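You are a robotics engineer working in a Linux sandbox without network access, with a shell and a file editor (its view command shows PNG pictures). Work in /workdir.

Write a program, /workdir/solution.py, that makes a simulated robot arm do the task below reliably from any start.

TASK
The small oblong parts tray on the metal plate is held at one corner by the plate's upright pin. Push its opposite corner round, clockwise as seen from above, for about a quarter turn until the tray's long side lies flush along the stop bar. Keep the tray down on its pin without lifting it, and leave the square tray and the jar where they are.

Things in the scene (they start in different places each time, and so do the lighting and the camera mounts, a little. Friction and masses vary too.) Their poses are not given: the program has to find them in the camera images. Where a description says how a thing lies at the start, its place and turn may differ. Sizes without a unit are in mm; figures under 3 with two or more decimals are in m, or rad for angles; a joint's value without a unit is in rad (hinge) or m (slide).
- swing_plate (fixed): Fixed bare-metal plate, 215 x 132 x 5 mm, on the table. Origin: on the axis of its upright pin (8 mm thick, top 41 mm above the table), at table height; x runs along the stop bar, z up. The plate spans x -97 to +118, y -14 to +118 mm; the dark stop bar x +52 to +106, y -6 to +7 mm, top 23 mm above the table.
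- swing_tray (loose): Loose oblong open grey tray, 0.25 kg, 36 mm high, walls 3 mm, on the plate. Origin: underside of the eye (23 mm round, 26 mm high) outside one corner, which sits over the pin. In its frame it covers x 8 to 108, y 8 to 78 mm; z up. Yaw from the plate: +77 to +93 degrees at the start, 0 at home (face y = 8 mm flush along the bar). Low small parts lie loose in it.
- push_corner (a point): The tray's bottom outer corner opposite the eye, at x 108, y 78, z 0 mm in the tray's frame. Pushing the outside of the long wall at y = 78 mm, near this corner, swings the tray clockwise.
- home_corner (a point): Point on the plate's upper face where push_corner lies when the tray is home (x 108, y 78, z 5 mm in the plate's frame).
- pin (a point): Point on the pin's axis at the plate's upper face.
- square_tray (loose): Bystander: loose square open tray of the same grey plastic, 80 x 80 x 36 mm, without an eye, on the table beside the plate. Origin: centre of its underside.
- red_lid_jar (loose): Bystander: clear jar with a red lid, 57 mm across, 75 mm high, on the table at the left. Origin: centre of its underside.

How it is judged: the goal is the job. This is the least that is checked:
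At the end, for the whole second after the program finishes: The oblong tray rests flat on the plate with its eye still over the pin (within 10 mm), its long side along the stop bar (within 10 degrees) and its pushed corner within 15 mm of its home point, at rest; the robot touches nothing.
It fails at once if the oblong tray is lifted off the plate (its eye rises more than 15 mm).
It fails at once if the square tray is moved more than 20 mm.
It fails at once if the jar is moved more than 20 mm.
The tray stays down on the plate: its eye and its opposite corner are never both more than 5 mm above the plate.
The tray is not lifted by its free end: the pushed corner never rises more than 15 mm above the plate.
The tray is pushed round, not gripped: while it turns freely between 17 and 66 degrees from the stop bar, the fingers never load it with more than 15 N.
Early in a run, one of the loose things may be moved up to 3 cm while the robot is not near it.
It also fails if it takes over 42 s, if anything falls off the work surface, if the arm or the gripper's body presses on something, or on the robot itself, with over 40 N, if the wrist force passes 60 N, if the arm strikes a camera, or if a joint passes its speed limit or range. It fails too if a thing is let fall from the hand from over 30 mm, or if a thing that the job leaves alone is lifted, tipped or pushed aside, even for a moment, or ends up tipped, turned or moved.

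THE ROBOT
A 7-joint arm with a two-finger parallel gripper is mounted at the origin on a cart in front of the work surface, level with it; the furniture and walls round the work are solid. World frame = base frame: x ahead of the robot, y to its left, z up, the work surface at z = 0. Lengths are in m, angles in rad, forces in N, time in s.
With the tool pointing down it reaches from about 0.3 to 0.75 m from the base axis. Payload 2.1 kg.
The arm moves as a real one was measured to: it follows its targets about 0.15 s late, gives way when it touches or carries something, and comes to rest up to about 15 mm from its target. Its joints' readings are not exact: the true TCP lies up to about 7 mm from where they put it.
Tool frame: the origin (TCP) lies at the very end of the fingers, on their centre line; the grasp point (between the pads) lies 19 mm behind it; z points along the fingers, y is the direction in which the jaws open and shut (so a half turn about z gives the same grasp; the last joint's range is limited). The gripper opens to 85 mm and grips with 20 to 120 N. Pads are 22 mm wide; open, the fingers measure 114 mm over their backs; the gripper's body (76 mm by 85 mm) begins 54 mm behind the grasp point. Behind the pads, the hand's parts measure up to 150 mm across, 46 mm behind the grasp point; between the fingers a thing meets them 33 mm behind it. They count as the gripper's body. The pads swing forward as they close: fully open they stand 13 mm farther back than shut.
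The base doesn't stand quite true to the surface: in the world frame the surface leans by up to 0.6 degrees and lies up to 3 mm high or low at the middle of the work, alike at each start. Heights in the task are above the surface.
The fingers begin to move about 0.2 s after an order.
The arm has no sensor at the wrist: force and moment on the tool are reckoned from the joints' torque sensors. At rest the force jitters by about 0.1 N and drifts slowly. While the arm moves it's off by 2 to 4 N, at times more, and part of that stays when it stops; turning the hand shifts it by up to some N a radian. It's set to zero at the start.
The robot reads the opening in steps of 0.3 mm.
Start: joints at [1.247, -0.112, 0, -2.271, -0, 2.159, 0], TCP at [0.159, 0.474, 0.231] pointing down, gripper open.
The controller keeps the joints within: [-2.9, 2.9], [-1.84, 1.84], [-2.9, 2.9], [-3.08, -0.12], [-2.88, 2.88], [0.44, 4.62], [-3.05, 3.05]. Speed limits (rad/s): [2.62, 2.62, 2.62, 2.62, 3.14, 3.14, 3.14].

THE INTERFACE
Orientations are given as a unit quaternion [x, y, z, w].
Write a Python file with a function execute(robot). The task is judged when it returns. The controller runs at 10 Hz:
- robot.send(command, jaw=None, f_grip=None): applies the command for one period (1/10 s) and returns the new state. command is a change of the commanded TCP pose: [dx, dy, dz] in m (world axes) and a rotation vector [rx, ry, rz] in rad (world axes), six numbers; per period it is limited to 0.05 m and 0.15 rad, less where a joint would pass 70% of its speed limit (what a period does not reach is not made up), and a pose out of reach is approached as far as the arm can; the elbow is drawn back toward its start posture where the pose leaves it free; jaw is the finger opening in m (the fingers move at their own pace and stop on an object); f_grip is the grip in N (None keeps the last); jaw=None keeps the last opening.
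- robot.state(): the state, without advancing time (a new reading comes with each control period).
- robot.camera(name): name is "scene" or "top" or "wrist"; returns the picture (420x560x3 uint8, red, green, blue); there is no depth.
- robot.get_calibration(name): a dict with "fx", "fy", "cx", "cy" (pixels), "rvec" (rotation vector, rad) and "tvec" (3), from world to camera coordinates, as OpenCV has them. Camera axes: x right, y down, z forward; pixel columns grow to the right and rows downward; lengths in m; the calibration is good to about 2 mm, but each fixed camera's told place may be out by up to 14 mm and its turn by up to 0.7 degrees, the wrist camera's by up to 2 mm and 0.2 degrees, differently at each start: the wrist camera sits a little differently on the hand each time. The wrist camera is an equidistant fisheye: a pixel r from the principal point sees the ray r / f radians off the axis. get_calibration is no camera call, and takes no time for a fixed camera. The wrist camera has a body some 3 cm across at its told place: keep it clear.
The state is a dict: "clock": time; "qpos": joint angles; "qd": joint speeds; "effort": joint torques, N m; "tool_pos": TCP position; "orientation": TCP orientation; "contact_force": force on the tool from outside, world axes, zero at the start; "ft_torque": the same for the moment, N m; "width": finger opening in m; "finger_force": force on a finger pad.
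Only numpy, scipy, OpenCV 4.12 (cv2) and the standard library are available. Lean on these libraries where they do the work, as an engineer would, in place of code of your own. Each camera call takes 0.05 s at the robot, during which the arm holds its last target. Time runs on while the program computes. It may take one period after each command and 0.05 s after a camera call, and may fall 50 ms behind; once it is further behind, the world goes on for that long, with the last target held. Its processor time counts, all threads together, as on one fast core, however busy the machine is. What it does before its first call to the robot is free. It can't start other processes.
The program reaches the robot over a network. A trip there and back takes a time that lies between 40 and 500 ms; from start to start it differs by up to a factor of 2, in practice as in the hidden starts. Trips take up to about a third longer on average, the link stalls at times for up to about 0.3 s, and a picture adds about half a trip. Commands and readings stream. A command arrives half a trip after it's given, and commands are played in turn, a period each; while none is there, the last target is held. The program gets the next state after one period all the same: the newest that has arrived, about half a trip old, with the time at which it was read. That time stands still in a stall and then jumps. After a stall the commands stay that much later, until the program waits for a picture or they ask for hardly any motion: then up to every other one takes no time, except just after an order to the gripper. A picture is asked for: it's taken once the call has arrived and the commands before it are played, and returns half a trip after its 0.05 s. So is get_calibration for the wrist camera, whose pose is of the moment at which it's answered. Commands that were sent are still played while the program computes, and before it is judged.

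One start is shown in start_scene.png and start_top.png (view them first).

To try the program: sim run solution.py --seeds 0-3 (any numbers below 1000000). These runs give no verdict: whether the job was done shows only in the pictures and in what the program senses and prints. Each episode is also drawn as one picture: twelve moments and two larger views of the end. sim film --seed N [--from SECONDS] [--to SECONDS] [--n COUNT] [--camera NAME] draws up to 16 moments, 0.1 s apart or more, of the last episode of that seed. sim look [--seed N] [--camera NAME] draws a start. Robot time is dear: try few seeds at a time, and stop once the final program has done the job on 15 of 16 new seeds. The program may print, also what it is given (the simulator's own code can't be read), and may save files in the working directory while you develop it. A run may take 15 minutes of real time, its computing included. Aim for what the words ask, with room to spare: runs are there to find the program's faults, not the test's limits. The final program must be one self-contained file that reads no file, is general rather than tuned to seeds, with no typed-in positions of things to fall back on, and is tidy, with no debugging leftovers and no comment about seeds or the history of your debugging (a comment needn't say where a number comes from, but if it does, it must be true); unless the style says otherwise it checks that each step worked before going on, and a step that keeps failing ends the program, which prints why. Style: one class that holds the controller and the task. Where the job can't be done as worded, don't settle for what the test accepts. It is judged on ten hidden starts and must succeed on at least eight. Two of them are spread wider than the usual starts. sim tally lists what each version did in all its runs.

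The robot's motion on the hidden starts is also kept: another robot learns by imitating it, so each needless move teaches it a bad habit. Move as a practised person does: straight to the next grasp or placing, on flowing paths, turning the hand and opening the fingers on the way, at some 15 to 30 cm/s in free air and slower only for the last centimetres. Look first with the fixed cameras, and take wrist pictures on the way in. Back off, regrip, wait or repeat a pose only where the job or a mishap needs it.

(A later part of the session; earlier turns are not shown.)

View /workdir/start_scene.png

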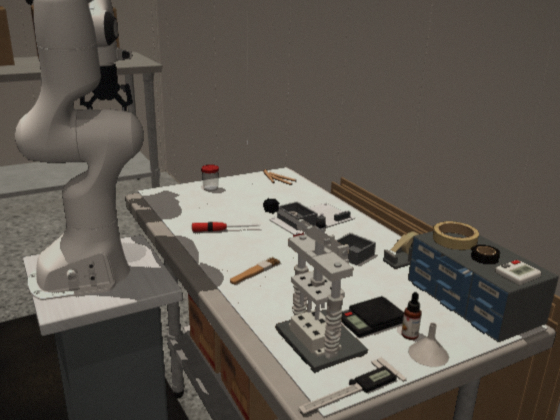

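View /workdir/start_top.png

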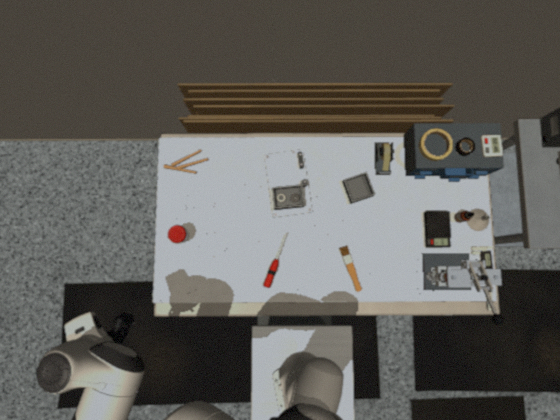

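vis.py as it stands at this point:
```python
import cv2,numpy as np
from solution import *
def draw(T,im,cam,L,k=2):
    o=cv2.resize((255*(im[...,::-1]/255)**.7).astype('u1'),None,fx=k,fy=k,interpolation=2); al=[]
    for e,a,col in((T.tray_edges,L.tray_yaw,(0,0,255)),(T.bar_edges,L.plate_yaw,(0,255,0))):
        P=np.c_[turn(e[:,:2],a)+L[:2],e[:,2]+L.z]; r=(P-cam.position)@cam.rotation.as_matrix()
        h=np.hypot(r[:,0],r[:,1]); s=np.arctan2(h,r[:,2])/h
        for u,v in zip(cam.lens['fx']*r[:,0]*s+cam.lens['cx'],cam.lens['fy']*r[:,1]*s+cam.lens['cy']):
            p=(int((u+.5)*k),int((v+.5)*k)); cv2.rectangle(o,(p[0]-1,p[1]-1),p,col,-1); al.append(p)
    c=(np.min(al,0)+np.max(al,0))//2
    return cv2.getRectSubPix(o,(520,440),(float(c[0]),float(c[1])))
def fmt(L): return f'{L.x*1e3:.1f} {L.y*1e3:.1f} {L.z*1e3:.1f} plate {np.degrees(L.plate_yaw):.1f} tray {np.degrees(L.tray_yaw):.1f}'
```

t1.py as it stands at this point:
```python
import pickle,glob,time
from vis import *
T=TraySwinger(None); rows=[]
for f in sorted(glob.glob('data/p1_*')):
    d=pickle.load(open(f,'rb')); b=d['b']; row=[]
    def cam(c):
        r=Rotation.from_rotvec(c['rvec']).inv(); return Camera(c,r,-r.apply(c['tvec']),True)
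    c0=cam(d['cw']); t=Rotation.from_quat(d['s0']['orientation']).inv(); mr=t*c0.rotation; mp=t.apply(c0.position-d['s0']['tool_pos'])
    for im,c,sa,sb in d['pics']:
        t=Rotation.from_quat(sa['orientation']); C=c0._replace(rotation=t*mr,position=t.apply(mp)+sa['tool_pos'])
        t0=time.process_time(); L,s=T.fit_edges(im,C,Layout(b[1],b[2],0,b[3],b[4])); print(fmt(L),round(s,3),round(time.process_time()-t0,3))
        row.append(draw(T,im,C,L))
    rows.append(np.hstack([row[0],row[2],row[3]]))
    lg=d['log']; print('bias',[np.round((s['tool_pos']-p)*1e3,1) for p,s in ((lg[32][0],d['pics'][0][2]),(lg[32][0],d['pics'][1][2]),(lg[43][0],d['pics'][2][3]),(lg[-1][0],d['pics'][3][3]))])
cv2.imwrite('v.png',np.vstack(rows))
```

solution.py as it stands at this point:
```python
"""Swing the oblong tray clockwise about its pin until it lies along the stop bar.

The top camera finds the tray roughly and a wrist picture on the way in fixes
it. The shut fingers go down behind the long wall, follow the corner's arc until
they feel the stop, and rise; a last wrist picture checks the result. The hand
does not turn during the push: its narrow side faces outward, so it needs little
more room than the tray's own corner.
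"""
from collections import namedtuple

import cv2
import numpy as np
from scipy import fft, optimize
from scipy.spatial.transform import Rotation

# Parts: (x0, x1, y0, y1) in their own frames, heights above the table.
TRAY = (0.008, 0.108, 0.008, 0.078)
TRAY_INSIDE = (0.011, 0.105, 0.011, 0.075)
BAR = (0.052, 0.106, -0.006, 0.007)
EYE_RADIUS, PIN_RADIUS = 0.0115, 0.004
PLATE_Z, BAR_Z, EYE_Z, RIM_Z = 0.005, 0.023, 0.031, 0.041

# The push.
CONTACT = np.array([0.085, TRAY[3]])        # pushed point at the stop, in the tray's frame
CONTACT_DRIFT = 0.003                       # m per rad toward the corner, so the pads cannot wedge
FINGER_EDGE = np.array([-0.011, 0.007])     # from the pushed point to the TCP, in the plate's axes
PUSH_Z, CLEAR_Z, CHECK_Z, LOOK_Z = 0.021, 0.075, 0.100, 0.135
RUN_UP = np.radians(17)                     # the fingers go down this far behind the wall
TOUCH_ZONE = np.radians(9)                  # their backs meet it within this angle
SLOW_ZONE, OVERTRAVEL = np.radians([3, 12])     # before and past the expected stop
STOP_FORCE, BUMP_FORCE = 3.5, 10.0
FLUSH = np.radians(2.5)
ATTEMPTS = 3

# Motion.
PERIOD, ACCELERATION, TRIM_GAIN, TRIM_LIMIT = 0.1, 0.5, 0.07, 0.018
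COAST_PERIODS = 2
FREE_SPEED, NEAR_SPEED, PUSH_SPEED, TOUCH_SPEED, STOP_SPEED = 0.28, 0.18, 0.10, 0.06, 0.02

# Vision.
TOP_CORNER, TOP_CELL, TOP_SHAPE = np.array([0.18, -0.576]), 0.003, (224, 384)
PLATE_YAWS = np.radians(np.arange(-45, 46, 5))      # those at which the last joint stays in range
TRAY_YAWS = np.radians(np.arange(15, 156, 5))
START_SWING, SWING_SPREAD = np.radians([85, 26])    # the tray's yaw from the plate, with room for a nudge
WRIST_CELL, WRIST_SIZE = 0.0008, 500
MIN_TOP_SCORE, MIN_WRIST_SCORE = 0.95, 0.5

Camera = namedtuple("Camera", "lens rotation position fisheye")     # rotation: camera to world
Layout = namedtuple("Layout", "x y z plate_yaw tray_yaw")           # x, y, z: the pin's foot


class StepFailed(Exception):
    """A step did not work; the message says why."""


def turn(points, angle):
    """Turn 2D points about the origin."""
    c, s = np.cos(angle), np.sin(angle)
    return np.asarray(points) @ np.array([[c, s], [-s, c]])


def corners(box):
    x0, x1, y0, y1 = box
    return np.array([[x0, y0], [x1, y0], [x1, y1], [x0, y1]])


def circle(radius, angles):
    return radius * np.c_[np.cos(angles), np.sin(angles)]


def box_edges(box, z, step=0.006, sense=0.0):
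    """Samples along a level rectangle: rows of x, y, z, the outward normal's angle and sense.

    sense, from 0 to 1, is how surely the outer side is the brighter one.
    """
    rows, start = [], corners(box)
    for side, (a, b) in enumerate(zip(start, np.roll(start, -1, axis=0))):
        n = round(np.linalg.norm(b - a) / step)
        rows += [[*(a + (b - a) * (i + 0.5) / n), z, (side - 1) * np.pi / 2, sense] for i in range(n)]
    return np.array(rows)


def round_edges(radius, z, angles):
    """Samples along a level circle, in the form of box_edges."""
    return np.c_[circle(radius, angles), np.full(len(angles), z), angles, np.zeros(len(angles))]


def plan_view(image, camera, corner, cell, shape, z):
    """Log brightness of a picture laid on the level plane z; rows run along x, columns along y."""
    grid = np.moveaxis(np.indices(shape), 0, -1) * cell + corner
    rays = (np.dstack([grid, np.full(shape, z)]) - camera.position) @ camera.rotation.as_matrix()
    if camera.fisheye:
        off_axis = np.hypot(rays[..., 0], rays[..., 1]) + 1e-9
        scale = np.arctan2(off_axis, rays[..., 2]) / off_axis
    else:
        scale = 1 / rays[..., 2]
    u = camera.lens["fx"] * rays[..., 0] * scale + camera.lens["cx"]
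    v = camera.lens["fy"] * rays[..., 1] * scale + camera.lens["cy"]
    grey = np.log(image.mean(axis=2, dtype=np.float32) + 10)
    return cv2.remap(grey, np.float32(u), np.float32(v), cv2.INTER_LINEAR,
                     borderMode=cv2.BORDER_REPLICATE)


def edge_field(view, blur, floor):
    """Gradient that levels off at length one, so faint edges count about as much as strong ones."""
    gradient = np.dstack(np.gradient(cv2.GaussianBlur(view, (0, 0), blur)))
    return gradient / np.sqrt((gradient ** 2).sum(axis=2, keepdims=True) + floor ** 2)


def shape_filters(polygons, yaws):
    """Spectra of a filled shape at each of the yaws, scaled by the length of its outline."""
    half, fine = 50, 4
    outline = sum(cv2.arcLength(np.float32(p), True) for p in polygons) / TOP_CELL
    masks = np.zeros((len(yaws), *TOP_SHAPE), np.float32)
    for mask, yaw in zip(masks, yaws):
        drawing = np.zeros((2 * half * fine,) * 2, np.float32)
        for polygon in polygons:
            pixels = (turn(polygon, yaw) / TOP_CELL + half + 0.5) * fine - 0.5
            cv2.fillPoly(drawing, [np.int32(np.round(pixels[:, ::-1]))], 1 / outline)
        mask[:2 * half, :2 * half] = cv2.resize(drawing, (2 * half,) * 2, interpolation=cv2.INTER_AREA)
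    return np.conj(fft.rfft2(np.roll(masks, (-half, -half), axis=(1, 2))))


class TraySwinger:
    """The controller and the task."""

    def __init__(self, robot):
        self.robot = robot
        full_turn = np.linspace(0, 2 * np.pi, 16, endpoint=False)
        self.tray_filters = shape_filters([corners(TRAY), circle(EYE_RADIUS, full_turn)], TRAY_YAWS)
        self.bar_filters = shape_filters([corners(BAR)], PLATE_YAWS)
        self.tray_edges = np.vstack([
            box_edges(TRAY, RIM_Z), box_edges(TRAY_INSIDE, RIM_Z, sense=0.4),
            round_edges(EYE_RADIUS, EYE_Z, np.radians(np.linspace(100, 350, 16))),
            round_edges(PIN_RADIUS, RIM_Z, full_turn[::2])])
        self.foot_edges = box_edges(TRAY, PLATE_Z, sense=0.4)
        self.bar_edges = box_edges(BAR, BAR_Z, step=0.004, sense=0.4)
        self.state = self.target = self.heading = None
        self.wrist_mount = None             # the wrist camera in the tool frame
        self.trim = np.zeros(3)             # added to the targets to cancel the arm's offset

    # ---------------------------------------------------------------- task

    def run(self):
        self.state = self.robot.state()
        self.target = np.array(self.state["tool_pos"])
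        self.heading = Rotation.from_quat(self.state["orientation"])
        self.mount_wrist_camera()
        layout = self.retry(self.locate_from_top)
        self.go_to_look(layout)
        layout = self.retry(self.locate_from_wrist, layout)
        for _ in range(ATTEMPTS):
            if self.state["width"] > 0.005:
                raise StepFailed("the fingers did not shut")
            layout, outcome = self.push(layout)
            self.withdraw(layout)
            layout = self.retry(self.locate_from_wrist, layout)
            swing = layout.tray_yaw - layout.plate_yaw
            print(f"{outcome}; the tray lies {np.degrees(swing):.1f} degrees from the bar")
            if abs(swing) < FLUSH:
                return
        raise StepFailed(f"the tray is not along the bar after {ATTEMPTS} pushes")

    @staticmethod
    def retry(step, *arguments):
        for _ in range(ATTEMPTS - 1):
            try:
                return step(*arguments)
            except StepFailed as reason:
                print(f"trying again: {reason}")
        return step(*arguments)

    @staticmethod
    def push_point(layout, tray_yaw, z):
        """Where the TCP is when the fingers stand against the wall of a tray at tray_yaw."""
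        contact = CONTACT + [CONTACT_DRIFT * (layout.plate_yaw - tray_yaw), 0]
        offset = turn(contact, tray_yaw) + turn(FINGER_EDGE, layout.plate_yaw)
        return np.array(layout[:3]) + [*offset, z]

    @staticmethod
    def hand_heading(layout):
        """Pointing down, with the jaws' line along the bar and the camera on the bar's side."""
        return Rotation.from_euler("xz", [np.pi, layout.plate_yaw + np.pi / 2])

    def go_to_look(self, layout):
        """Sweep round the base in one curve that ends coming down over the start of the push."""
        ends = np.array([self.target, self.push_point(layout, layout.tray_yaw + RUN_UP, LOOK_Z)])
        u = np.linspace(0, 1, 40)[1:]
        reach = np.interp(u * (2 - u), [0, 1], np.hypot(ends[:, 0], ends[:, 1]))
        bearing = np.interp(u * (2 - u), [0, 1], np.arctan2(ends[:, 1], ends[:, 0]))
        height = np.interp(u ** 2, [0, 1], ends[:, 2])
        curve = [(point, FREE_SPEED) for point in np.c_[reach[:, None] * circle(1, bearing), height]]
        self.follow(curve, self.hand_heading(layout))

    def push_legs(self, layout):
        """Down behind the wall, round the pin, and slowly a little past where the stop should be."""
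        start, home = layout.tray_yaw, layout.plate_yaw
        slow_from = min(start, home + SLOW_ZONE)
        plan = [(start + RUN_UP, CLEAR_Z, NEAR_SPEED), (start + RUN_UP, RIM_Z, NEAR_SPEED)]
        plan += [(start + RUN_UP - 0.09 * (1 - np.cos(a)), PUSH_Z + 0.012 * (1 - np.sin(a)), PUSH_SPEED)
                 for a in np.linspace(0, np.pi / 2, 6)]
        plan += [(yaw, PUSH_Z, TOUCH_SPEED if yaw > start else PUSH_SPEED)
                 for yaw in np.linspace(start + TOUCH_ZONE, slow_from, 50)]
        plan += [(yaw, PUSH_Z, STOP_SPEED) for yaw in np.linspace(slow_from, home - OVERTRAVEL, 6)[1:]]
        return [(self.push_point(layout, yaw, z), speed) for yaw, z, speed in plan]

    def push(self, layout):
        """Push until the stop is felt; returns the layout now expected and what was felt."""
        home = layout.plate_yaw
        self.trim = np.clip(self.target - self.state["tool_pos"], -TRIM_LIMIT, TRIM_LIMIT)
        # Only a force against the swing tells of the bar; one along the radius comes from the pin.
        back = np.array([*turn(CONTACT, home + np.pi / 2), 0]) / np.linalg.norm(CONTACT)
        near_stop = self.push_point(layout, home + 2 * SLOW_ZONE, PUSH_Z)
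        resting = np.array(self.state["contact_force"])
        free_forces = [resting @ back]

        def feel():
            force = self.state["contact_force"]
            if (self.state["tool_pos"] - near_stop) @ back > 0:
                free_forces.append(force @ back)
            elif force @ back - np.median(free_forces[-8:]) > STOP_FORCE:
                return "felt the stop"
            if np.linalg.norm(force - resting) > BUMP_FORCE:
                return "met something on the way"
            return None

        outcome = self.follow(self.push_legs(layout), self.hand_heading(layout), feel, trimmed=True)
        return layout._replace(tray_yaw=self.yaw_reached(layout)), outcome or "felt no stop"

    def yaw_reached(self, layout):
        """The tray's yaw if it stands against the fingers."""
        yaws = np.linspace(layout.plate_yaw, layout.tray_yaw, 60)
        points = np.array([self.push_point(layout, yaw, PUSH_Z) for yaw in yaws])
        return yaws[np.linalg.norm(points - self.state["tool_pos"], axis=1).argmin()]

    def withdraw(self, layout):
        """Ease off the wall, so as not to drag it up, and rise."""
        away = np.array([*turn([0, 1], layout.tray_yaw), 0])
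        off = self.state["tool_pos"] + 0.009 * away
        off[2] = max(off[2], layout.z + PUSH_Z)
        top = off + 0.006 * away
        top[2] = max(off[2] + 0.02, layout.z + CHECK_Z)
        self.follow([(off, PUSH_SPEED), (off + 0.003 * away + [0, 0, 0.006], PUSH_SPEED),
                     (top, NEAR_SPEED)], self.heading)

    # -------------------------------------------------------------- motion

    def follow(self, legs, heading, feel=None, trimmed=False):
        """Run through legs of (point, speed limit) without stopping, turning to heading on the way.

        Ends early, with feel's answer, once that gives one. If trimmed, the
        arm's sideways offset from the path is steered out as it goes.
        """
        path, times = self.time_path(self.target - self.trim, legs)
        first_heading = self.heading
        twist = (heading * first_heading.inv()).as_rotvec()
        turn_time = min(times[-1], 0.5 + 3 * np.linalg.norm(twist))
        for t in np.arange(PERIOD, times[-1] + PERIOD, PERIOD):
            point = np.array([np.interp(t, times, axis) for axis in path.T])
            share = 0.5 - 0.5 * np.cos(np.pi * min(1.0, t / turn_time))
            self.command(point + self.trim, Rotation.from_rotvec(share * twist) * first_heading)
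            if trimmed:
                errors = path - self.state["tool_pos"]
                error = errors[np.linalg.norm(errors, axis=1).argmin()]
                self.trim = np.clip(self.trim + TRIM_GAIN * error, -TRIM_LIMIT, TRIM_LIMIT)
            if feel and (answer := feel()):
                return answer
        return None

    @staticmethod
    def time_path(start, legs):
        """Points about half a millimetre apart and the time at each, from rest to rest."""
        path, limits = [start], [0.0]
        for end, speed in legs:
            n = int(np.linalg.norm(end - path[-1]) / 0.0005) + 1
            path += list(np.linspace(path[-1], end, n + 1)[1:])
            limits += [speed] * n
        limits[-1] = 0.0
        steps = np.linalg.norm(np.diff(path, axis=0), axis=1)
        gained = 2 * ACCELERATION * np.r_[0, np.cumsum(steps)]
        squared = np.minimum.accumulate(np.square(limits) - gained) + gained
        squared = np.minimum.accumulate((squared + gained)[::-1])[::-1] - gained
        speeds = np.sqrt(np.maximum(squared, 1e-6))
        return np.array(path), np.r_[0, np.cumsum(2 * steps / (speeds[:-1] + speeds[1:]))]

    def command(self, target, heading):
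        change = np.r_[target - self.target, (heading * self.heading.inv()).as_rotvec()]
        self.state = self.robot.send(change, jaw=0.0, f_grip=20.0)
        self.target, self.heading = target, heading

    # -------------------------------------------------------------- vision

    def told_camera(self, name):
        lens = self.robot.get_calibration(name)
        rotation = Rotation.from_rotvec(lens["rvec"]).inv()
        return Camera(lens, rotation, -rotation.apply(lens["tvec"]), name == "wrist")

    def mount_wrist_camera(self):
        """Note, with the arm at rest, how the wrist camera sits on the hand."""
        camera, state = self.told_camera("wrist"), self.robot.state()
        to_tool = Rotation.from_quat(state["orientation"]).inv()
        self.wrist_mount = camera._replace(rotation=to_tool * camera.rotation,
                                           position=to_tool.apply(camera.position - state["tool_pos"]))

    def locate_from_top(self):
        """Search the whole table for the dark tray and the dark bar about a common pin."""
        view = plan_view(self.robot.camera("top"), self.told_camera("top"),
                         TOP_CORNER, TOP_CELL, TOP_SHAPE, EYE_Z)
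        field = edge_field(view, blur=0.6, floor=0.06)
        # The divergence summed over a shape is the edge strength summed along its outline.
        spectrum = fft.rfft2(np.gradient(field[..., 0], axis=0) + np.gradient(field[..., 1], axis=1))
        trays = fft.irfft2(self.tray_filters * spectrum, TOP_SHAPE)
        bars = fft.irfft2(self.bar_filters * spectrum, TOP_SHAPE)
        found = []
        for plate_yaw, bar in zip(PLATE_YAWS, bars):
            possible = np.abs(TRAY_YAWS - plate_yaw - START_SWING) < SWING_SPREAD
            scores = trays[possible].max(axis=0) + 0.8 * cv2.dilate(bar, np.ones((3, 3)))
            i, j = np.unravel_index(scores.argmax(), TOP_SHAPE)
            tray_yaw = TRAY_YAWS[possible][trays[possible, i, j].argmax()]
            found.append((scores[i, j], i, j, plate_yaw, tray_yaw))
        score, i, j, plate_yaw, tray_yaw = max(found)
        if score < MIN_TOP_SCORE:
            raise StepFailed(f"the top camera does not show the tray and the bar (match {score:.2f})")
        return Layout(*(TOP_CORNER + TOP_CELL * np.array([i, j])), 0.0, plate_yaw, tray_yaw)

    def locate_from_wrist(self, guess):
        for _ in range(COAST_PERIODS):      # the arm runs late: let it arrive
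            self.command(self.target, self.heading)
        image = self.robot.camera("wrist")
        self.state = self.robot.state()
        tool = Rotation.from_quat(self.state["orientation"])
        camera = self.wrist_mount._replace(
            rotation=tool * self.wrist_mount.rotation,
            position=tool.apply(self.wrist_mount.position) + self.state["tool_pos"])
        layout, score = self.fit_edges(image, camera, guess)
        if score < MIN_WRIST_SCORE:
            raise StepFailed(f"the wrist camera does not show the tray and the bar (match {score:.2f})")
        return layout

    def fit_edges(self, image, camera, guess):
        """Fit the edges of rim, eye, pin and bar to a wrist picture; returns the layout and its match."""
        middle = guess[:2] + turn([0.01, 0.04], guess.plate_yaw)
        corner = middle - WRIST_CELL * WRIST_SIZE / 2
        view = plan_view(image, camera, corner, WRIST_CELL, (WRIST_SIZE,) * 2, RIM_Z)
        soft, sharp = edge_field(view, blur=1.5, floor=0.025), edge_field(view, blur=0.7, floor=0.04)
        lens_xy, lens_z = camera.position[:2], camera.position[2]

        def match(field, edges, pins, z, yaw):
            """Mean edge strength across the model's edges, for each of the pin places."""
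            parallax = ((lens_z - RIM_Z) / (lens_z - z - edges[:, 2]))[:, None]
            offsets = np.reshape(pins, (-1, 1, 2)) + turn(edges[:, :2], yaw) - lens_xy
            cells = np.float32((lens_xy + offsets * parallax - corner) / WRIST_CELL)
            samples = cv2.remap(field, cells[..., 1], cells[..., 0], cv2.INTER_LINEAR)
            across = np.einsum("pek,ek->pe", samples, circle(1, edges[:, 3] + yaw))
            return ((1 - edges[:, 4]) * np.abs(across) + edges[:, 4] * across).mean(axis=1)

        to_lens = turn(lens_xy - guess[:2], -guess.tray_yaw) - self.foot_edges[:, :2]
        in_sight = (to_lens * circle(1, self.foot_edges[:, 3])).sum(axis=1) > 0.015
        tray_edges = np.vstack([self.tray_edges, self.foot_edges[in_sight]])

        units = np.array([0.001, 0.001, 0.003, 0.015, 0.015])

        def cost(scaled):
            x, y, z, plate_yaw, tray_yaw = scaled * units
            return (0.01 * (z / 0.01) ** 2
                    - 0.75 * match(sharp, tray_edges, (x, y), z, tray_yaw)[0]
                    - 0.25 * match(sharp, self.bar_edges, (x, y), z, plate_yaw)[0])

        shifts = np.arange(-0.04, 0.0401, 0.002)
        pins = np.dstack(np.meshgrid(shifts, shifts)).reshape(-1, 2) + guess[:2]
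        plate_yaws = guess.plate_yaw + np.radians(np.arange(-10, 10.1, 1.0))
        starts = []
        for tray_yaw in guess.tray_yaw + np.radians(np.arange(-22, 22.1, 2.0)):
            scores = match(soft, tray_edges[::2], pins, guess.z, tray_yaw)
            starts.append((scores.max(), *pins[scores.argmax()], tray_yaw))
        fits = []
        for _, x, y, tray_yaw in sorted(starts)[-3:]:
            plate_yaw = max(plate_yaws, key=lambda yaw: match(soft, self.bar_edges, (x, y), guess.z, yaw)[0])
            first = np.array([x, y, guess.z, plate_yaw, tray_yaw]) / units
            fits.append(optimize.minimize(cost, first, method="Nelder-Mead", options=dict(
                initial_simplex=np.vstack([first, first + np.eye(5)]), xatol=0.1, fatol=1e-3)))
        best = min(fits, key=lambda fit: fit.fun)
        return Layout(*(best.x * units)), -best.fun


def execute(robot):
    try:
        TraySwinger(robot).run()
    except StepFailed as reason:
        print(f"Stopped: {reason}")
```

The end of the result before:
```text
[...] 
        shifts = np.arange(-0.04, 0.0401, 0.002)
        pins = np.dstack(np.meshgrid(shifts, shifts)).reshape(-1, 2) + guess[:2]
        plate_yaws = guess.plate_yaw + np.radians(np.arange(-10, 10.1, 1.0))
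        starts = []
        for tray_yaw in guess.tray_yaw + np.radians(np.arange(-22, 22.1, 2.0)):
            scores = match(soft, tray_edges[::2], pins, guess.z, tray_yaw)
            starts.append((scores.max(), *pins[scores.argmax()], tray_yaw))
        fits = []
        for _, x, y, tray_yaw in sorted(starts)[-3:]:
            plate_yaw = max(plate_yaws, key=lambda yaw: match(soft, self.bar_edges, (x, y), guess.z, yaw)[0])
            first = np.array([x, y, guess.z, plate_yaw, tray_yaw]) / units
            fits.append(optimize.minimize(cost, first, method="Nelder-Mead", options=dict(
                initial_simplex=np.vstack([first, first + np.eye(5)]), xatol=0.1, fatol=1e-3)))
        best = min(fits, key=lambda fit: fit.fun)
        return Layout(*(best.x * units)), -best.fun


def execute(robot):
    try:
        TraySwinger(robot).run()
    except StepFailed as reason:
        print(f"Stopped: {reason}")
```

```bash
cd /workdir; sed -i 's/so the pads cannot wedge/so the pads do not wedge/; s/Search the whole table for/Search the work area for/; s/np.arange(-0.04, 0.0401, 0.002)/np.arange(-0.044, 0.0441, 0.002)/' solution.py
cat > t3.py <<'E'
import pickle,glob
from vis import *
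T=TraySwinger(None); rng=np.random.default_rng(0); E=[];S=[];W=[]
for f in sorted(glob.glob('data/r_*')):
    for im,c,g,L,sc,st in pickle.load(open(f,'rb'))[1]:
        C=Camera(c[0],Rotation.from_quat(c[1]),c[2],True); L=np.array(L)
        for k in range(6):
            g=L+rng.uniform(-1,1,5)*[.038,.038,0,.12,.33]; g[2]=0
            M,s=T.fit_edges(im,C,Layout(*g)); E.append(abs(np.array(M)-L)*[1e3,1e3,1e3,57.3,57.3]); S.append(s)
            if E[-1][:2].max()>2.5 or E[-1][3:].max()>1.2: print(f,E[-1].round(1),round(s,2),round(sc,2))
        for k in range(2):
            a=rng.uniform(0,6.28); g=L+[.085*np.cos(a),.085*np.sin(a),0,0,0]; W.append(T.fit_edges(im,C,Layout(*g))[1])
print(len(E),np.max(E,0).round(1),np.percentile(E,95,axis=0).round(1),'min score',min(S),'wrong',np.sort(W)[-6:].round(2))
E
python3 t3.py
```

```text
data/r_1799219992441.pkl [5.4 1.  6.6 0.2 0.2] 0.65 0.8
data/r_1799220007837.pkl [6.5 0.7 3.9 2.1 2.2] 0.69 0.83
data/r_1799220007837.pkl [3.5 0.  6.7 1.4 0.7] 0.73 0.83
data/r_1799220112684.pkl [5.7 1.8 6.4 0.2 1.7] 0.64 0.8
144 [6.5 1.8 6.7 2.1 2.2] [1.8 0.7 3.2 0.6 0.8] min score 0.6440097133439022 wrong [0.45 0.46 0.5  0.51 0.51 0.51]
```

```bash
cd /workdir; python3 - <<'E'
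s=open('solution.py').read()
a=s.index("            first = np.array([x, y, guess.z"); b=s.index("        return Layout(*(best.x")
s=s[:a]+'''            fits.append(refine(np.array([x, y, guess.z, plate_yaw, tray_yaw]) / units, 1.0))
        best = min(fits, key=lambda fit: fit.fun)
        for stride in (3.0, -3.0):          # the rim's two edges can hold the fit one wall's width off
            best = refine(best.x, stride)
'''+s[b:]
s=s.replace('''        shifts = np.arange(''','''        def refine(first, stride):
            simplex = np.vstack([first, first + stride * np.eye(5)])
            return optimize.minimize(cost, first, method="Nelder-Mead",
                                     options=dict(initial_simplex=simplex, xatol=0.1, fatol=1e-3))

        shifts = np.arange(''')
s=s.replace("0.95, 0.5\n","0.95, 0.58\n")
open('solution.py','w').write(s)
E
python3 t3.py; OMP_NUM_THREADS=1 python3 t1.py
```

```text
data/r_1799220007837.pkl [2.9 0.6 6.9 0.7 0.1] 0.72 0.83
data/r_1799220112684.pkl [5.2 2.1 6.3 0.4 1.3] 0.65 0.8
144 [5.2 2.1 6.9 0.7 1.3] [1.2 0.6 2.3 0.5 0.5] min score 0.6470977376027768 wrong [0.51 0.51 0.51 0.52 0.56 0.82]
472.6 -317.4 -4.0 plate 0.4 tray 83.1 0.902 0.221
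472.5 -312.3 -2.9 plate -0.3 tray 83.4 0.877 0.209
472.9 -311.8 -0.9 plate -0.0 tray 83.5 0.889 0.205
470.1 -318.4 -1.1 plate 5.5 tray 82.3 0.651 0.189
bias [array([-5.8,  2.7,  1. ]), array([-5.4,  1.9, -0.7]), array([-5. ,  0.8,  0.8]), array([ 1.5, -1.3, -1.7])]
579.5 -23.3 1.3 plate 4.5 tray 86.6 0.829 0.203
578.0 -22.0 -0.1 plate 4.0 tray 86.6 0.833 0.208
577.5 -21.7 0.8 plate 4.3 tray 86.2 0.835 0.212
575.9 -27.4 0.1 plate 8.4 tray 86.1 0.603 0.191
bias [array([-6.5, -2.7,  0.9]), array([-6.2, -1.9,  0.5]), array([-3.5, -2. , -1.1]), array([ 1.7, -0. , -1.3])]
597.2 -166.0 0.0 plate 9.8 tray 90.1 0.875 0.206
595.5 -164.4 0.7 plate 9.7 tray 90.1 0.885 0.203
595.4 -163.5 1.0 plate 9.9 tray 90.2 0.876 0.197
594.9 -168.5 0.7 plate 14.5 tray 90.0 0.631 0.183
bias [array([-7.3, -0.3,  1. ]), array([-6.2, -0.3,  0.1]), array([-4.6, -0.8, -1.7]), array([ 1.8,  0.1, -1.5])]
```

```bash
cd /workdir; sim run solution.py --seeds 5000-5007; sim film --seed 5000 --n 2 --camera top; python3 -c "
import cv2,glob,os; f=max(glob.glob('pics/part*'),key=os.path.getmtime); print(f,cv2.imread(f).shape)"
```

```text
seed 5000: ran (10.68 s, 0.52 s of it while the program computed)
  peaks (forces smoothed over 0.04 s; joint_speed as a share of its limit): {'wrist_N': 7.28, 'joint_speed': 0.24}
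  printed:
    felt the stop; the tray lies -0.0 degrees from the bar
seed 5001: ran (10.72 s, 0.49 s of it while the program computed)
  peaks (forces smoothed over 0.04 s; joint_speed as a share of its limit): {'wrist_N': 7.69, 'joint_speed': 0.29}
  printed:
    felt the stop; the tray lies 0.5 degrees from the bar
seed 5002: ran (10.95 s, 0.51 s of it while the program computed)
  peaks (forces smoothed over 0.04 s; joint_speed as a share of its limit): {'wrist_N': 6.99, 'joint_speed': 0.27}
  printed:
    felt the stop; the tray lies -0.3 degrees from the bar
seed 5003: ran (11.19 s, 0.48 s of it while the program computed)
  peaks (forces smoothed over 0.04 s; joint_speed as a share of its limit): {'wrist_N': 7.83, 'joint_speed': 0.28}
  printed:
    felt the stop; the tray lies -0.3 degrees from the bar
seed 5004: ran (10.08 s, 0.47 s of it while the program computed)
  peaks (forces smoothed over 0.04 s; joint_speed as a share of its limit): {'wrist_N': 5.83, 'joint_speed': 0.28}
  printed:
    felt the stop; the tray lies 0.1 degrees from the bar
seed 5005: ran (10.39 s, 0.49 s of it while the program computed)
  peaks (forces smoothed over 0.04 s; joint_speed as a share of its limit): {'wrist_N': 7.2, 'joint_speed': 0.32}
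  printed:
    felt the stop; the tray lies -0.1 degrees from the bar
seed 5006: ran (11.32 s, 0.44 s of it while the program computed)
  peaks (forces smoothed over 0.04 s; joint_speed as a share of its limit): {'wrist_N': 6.5, 'joint_speed': 0.3}
  printed:
    felt the stop; the tray lies -0.4 degrees from the bar
seed 5007: ran (10.02 s, 0.53 s of it while the program computed)
  peaks (forces smoothed over 0.04 s; joint_speed as a share of its limit): {'wrist_N': 3.94, 'joint_speed': 0.27}
  printed:
    felt the stop; the tray lies 0.2 degrees from the bar
seed 5000 drawn, picture: /workdir/pics/film_23_5000.png
seed 5001 drawn, picture: /workdir/pics/film_23_5001.png
seed 5002 drawn, picture: /workdir/pics/film_23_5002.png
seed 5003 drawn, picture: /workdir/pics/film_23_5003.png
seed 5004 drawn, picture: /workdir/pics/film_23_5004.png
seed 5005 drawn, picture: /workdir/pics/film_23_5005.png
seed 5006 drawn, picture: /workdir/pics/film_23_5006.png
seed 5007 drawn, picture: /workdir/pics/film_23_5007.png
8 run
picture: /workdir/pics/part_2_5000.png
pics/part_2_5000.png (450, 1200, 3)
```

```bash
cd /workdir; sim run solution.py --seeds 5008-5015 | grep -v drawn; for s in $(seq 5000 5015); do p=$(sim film --seed $s --n 2 --camera scene | awk '{print $2}'); cp $p data/ba_$s.png; done
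python3 - <<'E'
import cv2,glob,numpy as np
e=[cv2.imread(glob.glob(f'pics/film_*_{s}.png')[0])[675+60:675+330,100:500] for s in range(5000,5016)]
cv2.imwrite('v.png',np.vstack([np.hstack(e[i:i+4]) for i in range(0,16,4)]))
o=[]
for s in range(5000,5016):
    a=cv2.imread(f'data/ba_{s}.png'); o.append(np.hstack([a[160:310,190:430],a[160:310,790:1030]]))
cv2.imwrite('w.png',cv2.resize(np.vstack([np.hstack(o[i:i+2]) for i in range(0,16,2)]),None,fx=1.5,fy=1.5,interpolation=2))
E
sim tally
```

View /workdir/v.png

View /workdir/w.png

```text
seed 5008: ran (10.71 s, 0.49 s of it while the program computed)
  peaks (forces smoothed over 0.04 s; joint_speed as a share of its limit): {'wrist_N': 5.99, 'joint_speed': 0.29}
  printed:
    felt the stop; the tray lies -0.3 degrees from the bar
seed 5009: ran (9.77 s, 0.43 s of it while the program computed)
  peaks (forces smoothed over 0.04 s; joint_speed as a share of its limit): {'wrist_N': 3.35, 'joint_speed': 0.28}
  printed:
    felt the stop; the tray lies -0.2 degrees from the bar
seed 5010: ran (11.23 s, 0.51 s of it while the program computed)
  peaks (forces smoothed over 0.04 s; joint_speed as a share of its limit): {'wrist_N': 9.89, 'joint_speed': 0.27}
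  printed:
    felt the stop; the tray lies -0.0 degrees from the bar
seed 5011: ran (11.04 s, 0.52 s of it while the program computed)
  peaks (forces smoothed over 0.04 s; joint_speed as a share of its limit): {'wrist_N': 5.88, 'joint_speed': 0.27}
  printed:
    felt the stop; the tray lies 0.0 degrees from the bar
seed 5012: ran (11.67 s, 0.52 s of it while the program computed)
  peaks (forces smoothed over 0.04 s; joint_speed as a share of its limit): {'wrist_N': 9.86, 'joint_speed': 0.29}
  printed:
    felt the stop; the tray lies -0.1 degrees from the bar
seed 5013: ran (10.86 s, 0.53 s of it while the program computed)
  peaks (forces smoothed over 0.04 s; joint_speed as a share of its limit): {'wrist_N': 6.0, 'joint_speed': 0.27}
  printed:
    felt the stop; the tray lies -0.2 degrees from the bar
seed 5014: ran (11.14 s, 0.51 s of it while the program computed)
  peaks (forces smoothed over 0.04 s; joint_speed as a share of its limit): {'wrist_N': 8.16, 'joint_speed': 0.28}
  printed:
    felt the stop; the tray lies -0.1 degrees from the bar
seed 5015: ran (9.95 s, 0.51 s of it while the program computed)
  peaks (forces smoothed over 0.04 s; joint_speed as a share of its limit): {'wrist_N': 3.69, 'joint_speed': 0.28}
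  printed:
    felt the stop; the tray lies 0.0 degrees from the bar
8 run
version 1, probe0.py: 1 runs, on seeds 0; peak wrist force 0 N, highest fall 0 mm, largest shift of a thing to be left alone 0 mm
version 2, probe1.py: 3 runs, on seeds 8,20,25; peak wrist force 4 N, highest fall 0 mm, largest shift of a thing to be left alone 0 mm
version 3, dev.py: 1 runs, on seeds 0; peak wrist force 7 N, highest fall 0 mm, largest shift of a thing to be left alone 125 mm
version 4, dev.py: 2 runs, on seeds 26,65; peak wrist force 7 N, highest fall 0 mm, largest shift of a thing to be left alone 135 mm
version 5, dev.py: 6 runs, on seeds 25,90,126,142,156,168; peak wrist force 10 N, highest fall 0 mm, largest shift of a thing to be left alone 125 mm
version 6, inj.py: 1 runs, on seeds 3; peak wrist force 25 N, highest fall 0 mm, largest shift of a thing to be left alone 126 mm
version 7, dev.py: 1 runs, on seeds 168; peak wrist force 7 N, highest fall 0 mm, largest shift of a thing to be left alone 124 mm
version 8, solution.py as it stands: 16 runs, on seeds 5000-5015; peak wrist force 10 N, highest fall 0 mm, largest shift of a thing to be left alone 136 mm
```

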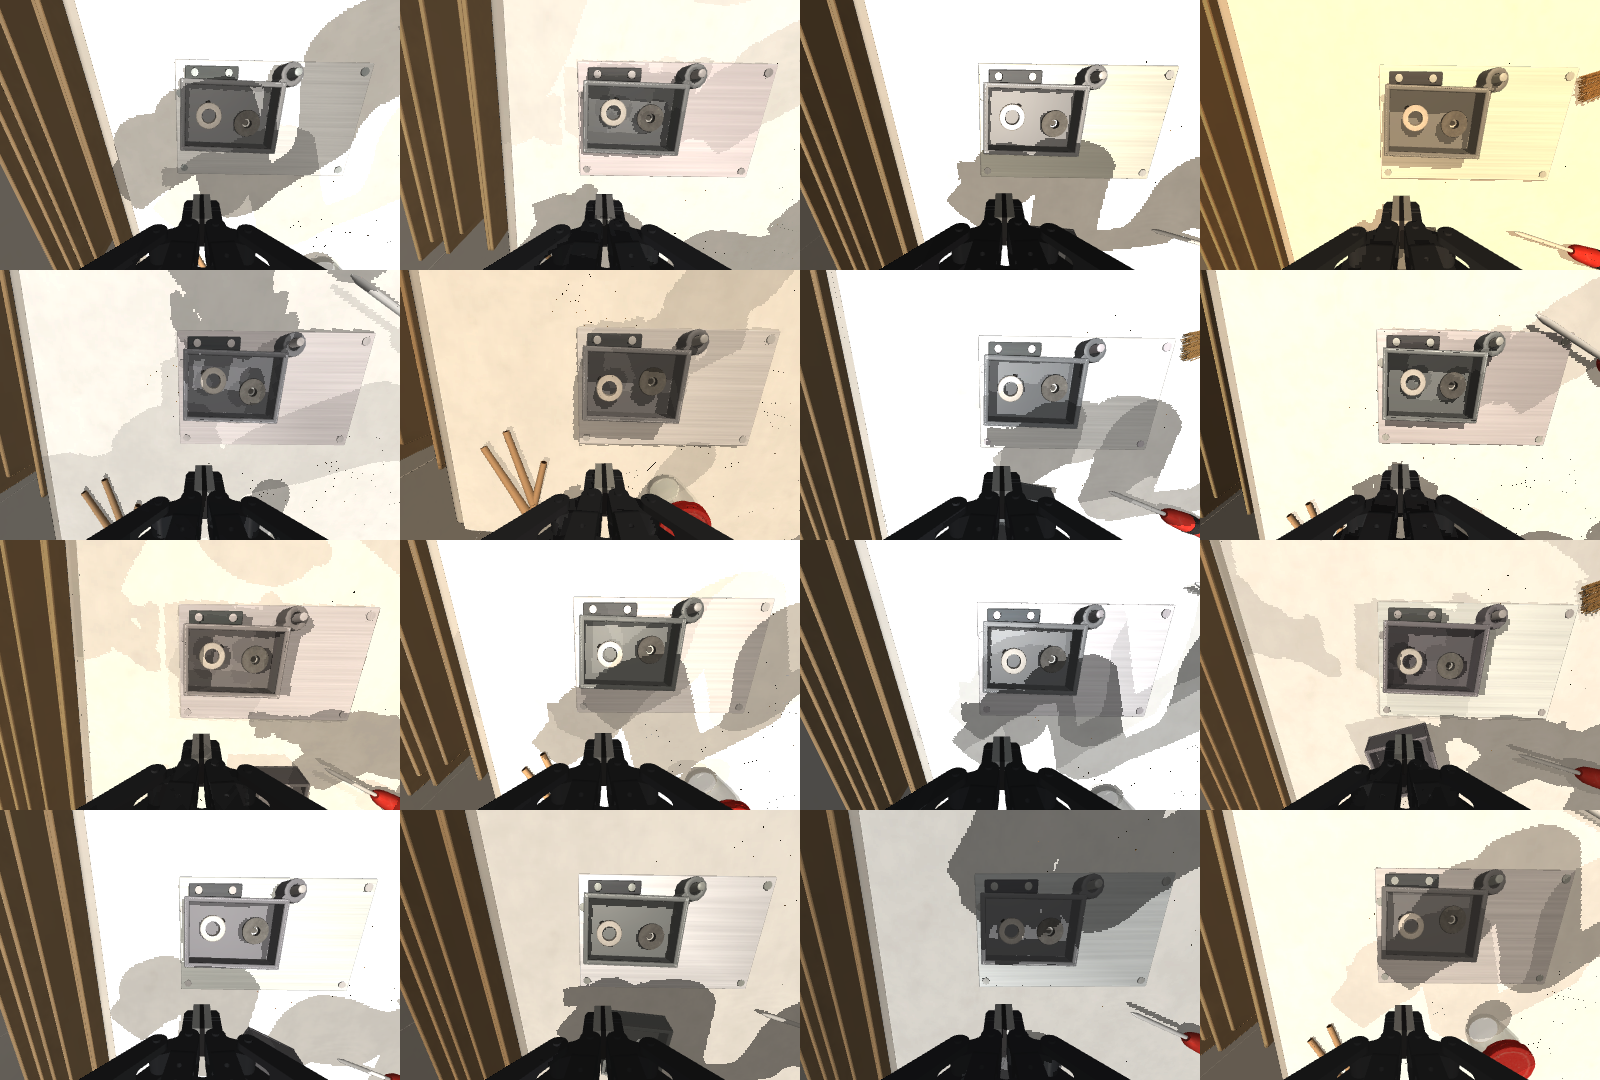

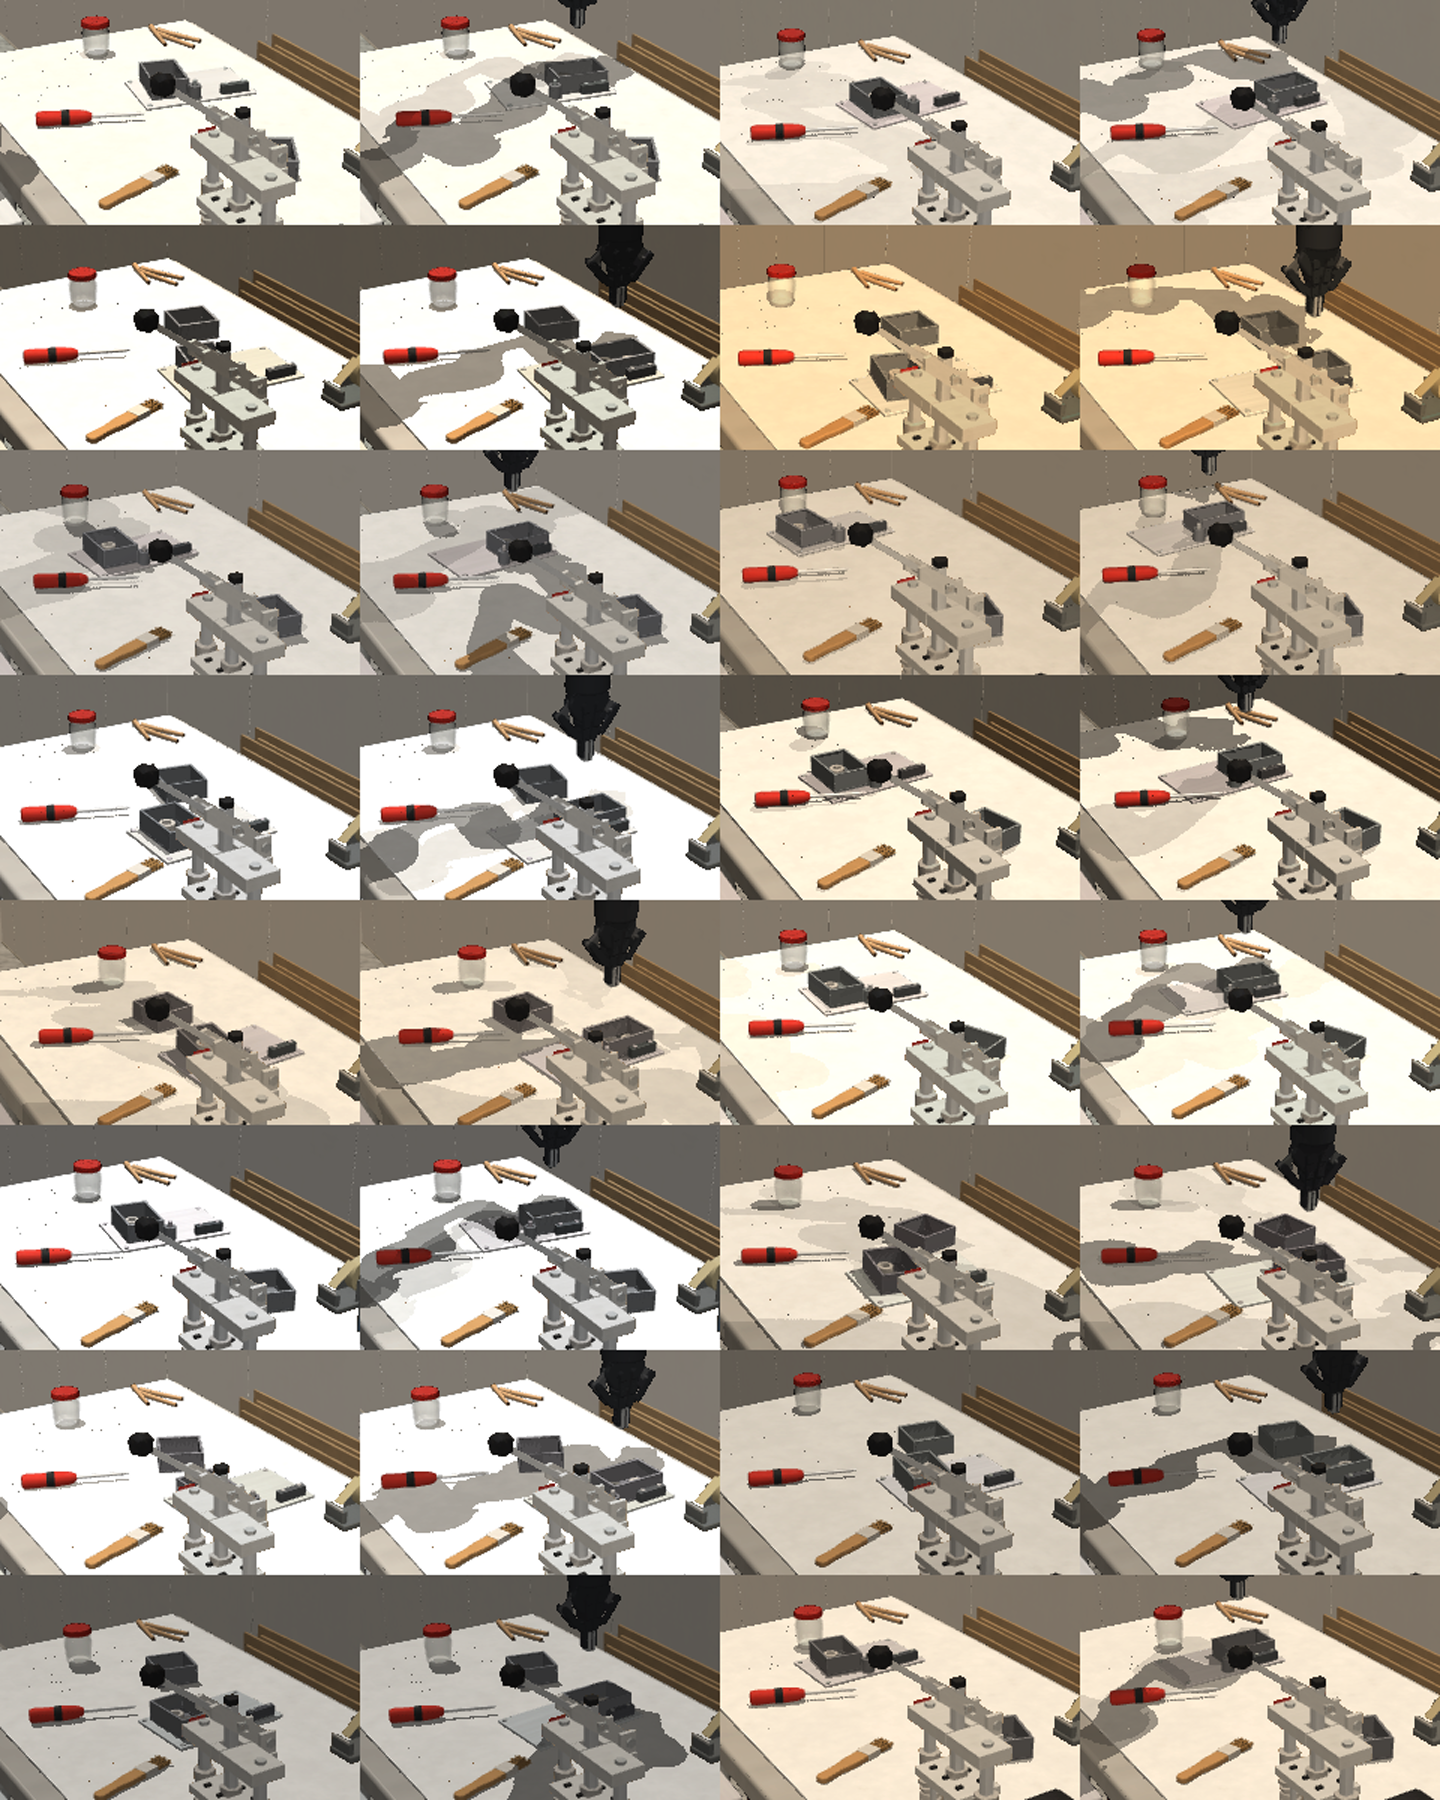

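```bash
cd /workdir; python3 - <<'E'
import cv2,glob,subprocess,numpy as np
rows=[]
for s,T,box in ((5010,11.23,(190,250,290,370)),(5012,11.67,(210,270,330,410))):
    r=[]
    for t in np.arange(T-3.3,T-1.4,.6):
        p=subprocess.check_output(f'sim film --seed {s} --from {t:.1f} --to {t+.3:.1f} --n 2 --camera scene',shell=True,text=True).split()[-1]
        a=cv2.imread(p)
        for o in (0,600): r.append(cv2.resize(a[box[0]:box[1],o+box[2]:o+box[3]],(400,300),interpolation=2))
    rows+= [np.hstack(r[:4]),np.hstack(r[4:8])]
rows.append(np.hstack([cv2.resize(cv2.imread(glob.glob(f'pics/film_*_{s}.png')[0])[675+110:675+215,270:410],(400,300),interpolation=2) for s in (5006,5007,5009,5015)]))
cv2.imwrite('v.png',np.vstack(rows))
E
rm -f dev.py inj.py probe0.py probe1.py; grep -n "open(\|pickle\|seed" solution.py; sim tally | tail -1
```

View /workdir/v.png

```text
version 8, solution.py as it stands: 16 runs, on seeds 5000-5015; peak wrist force 10 N, highest fall 0 mm, largest shift of a thing to be left alone 136 mm
```

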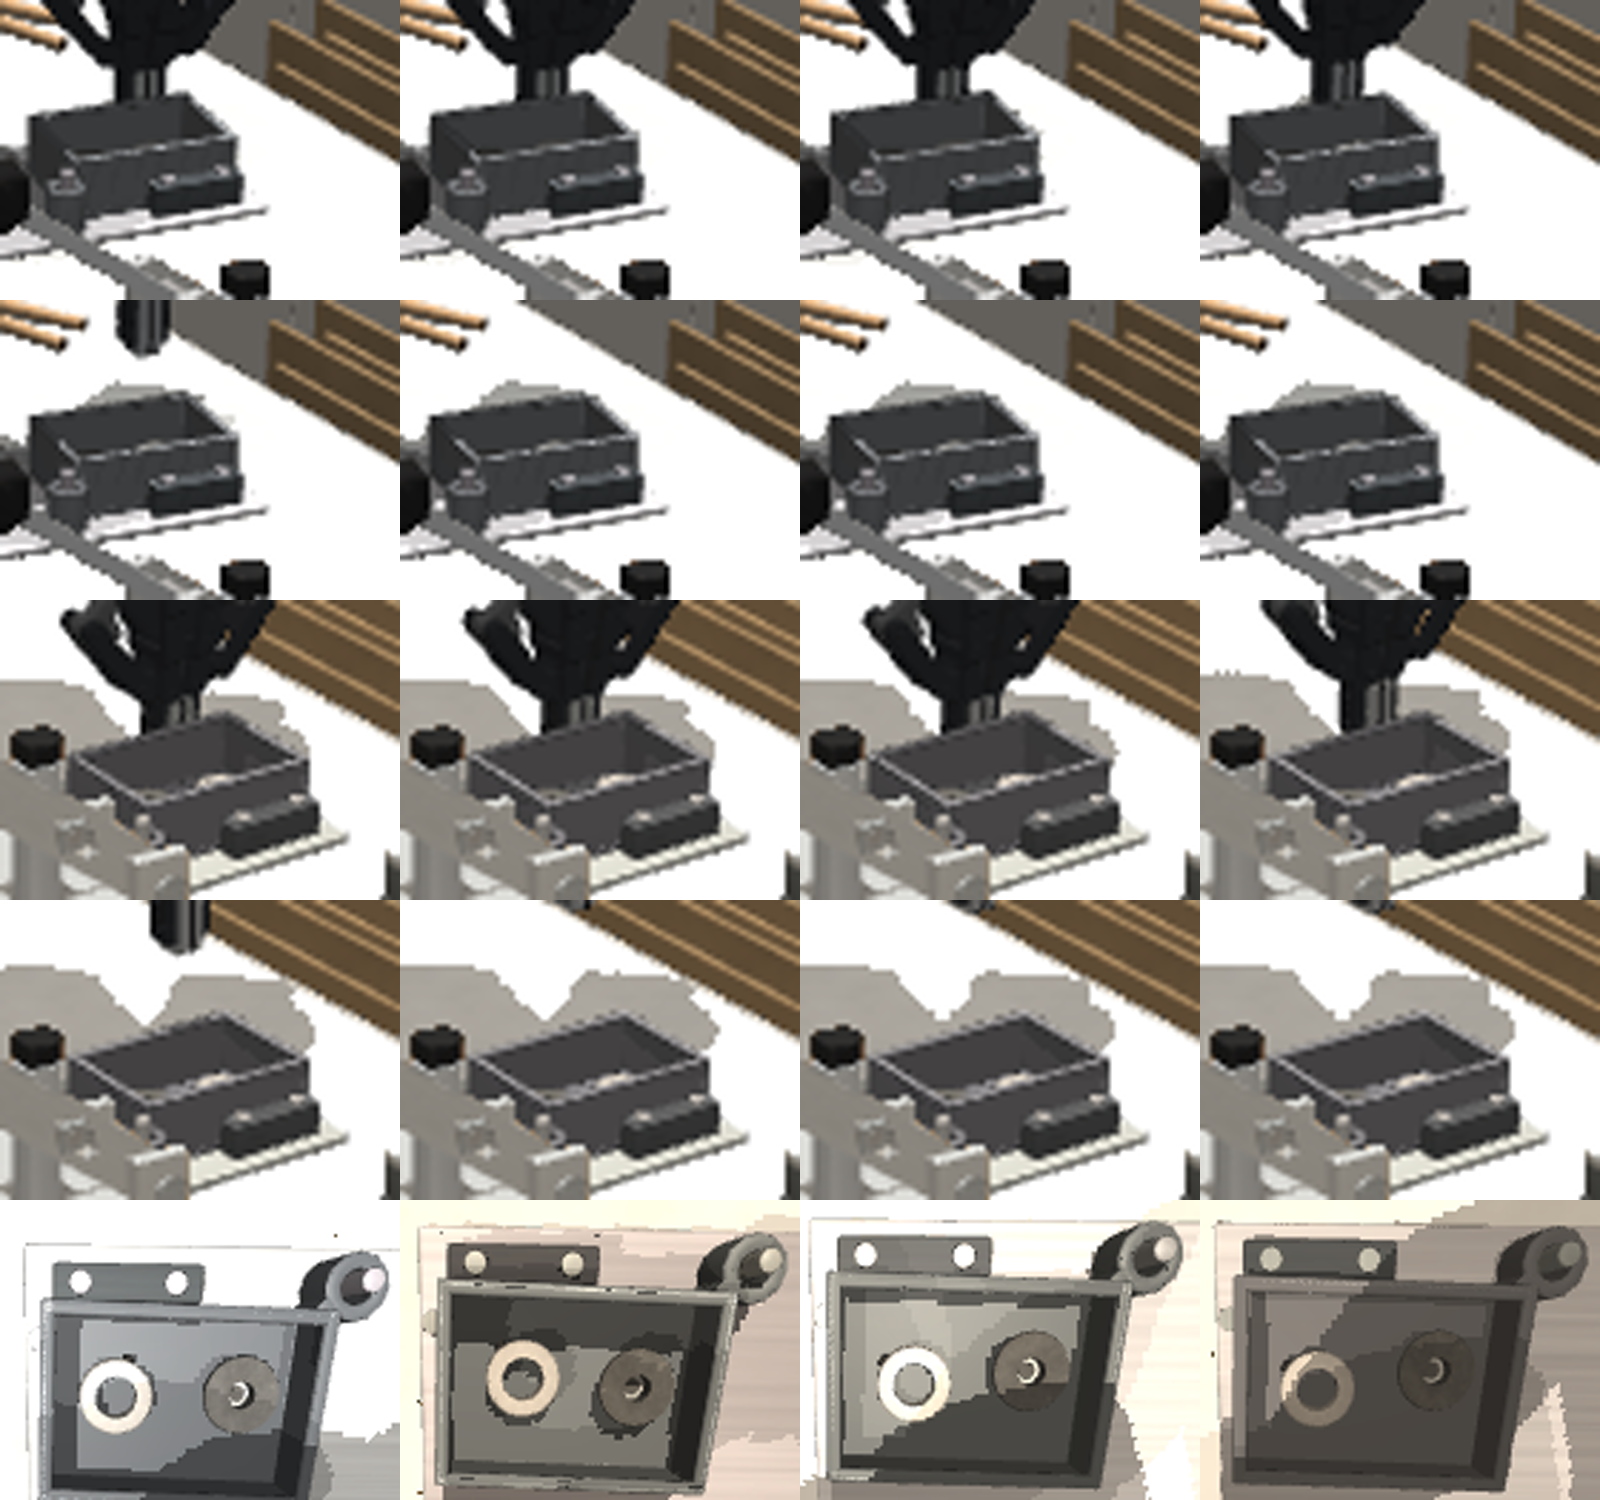

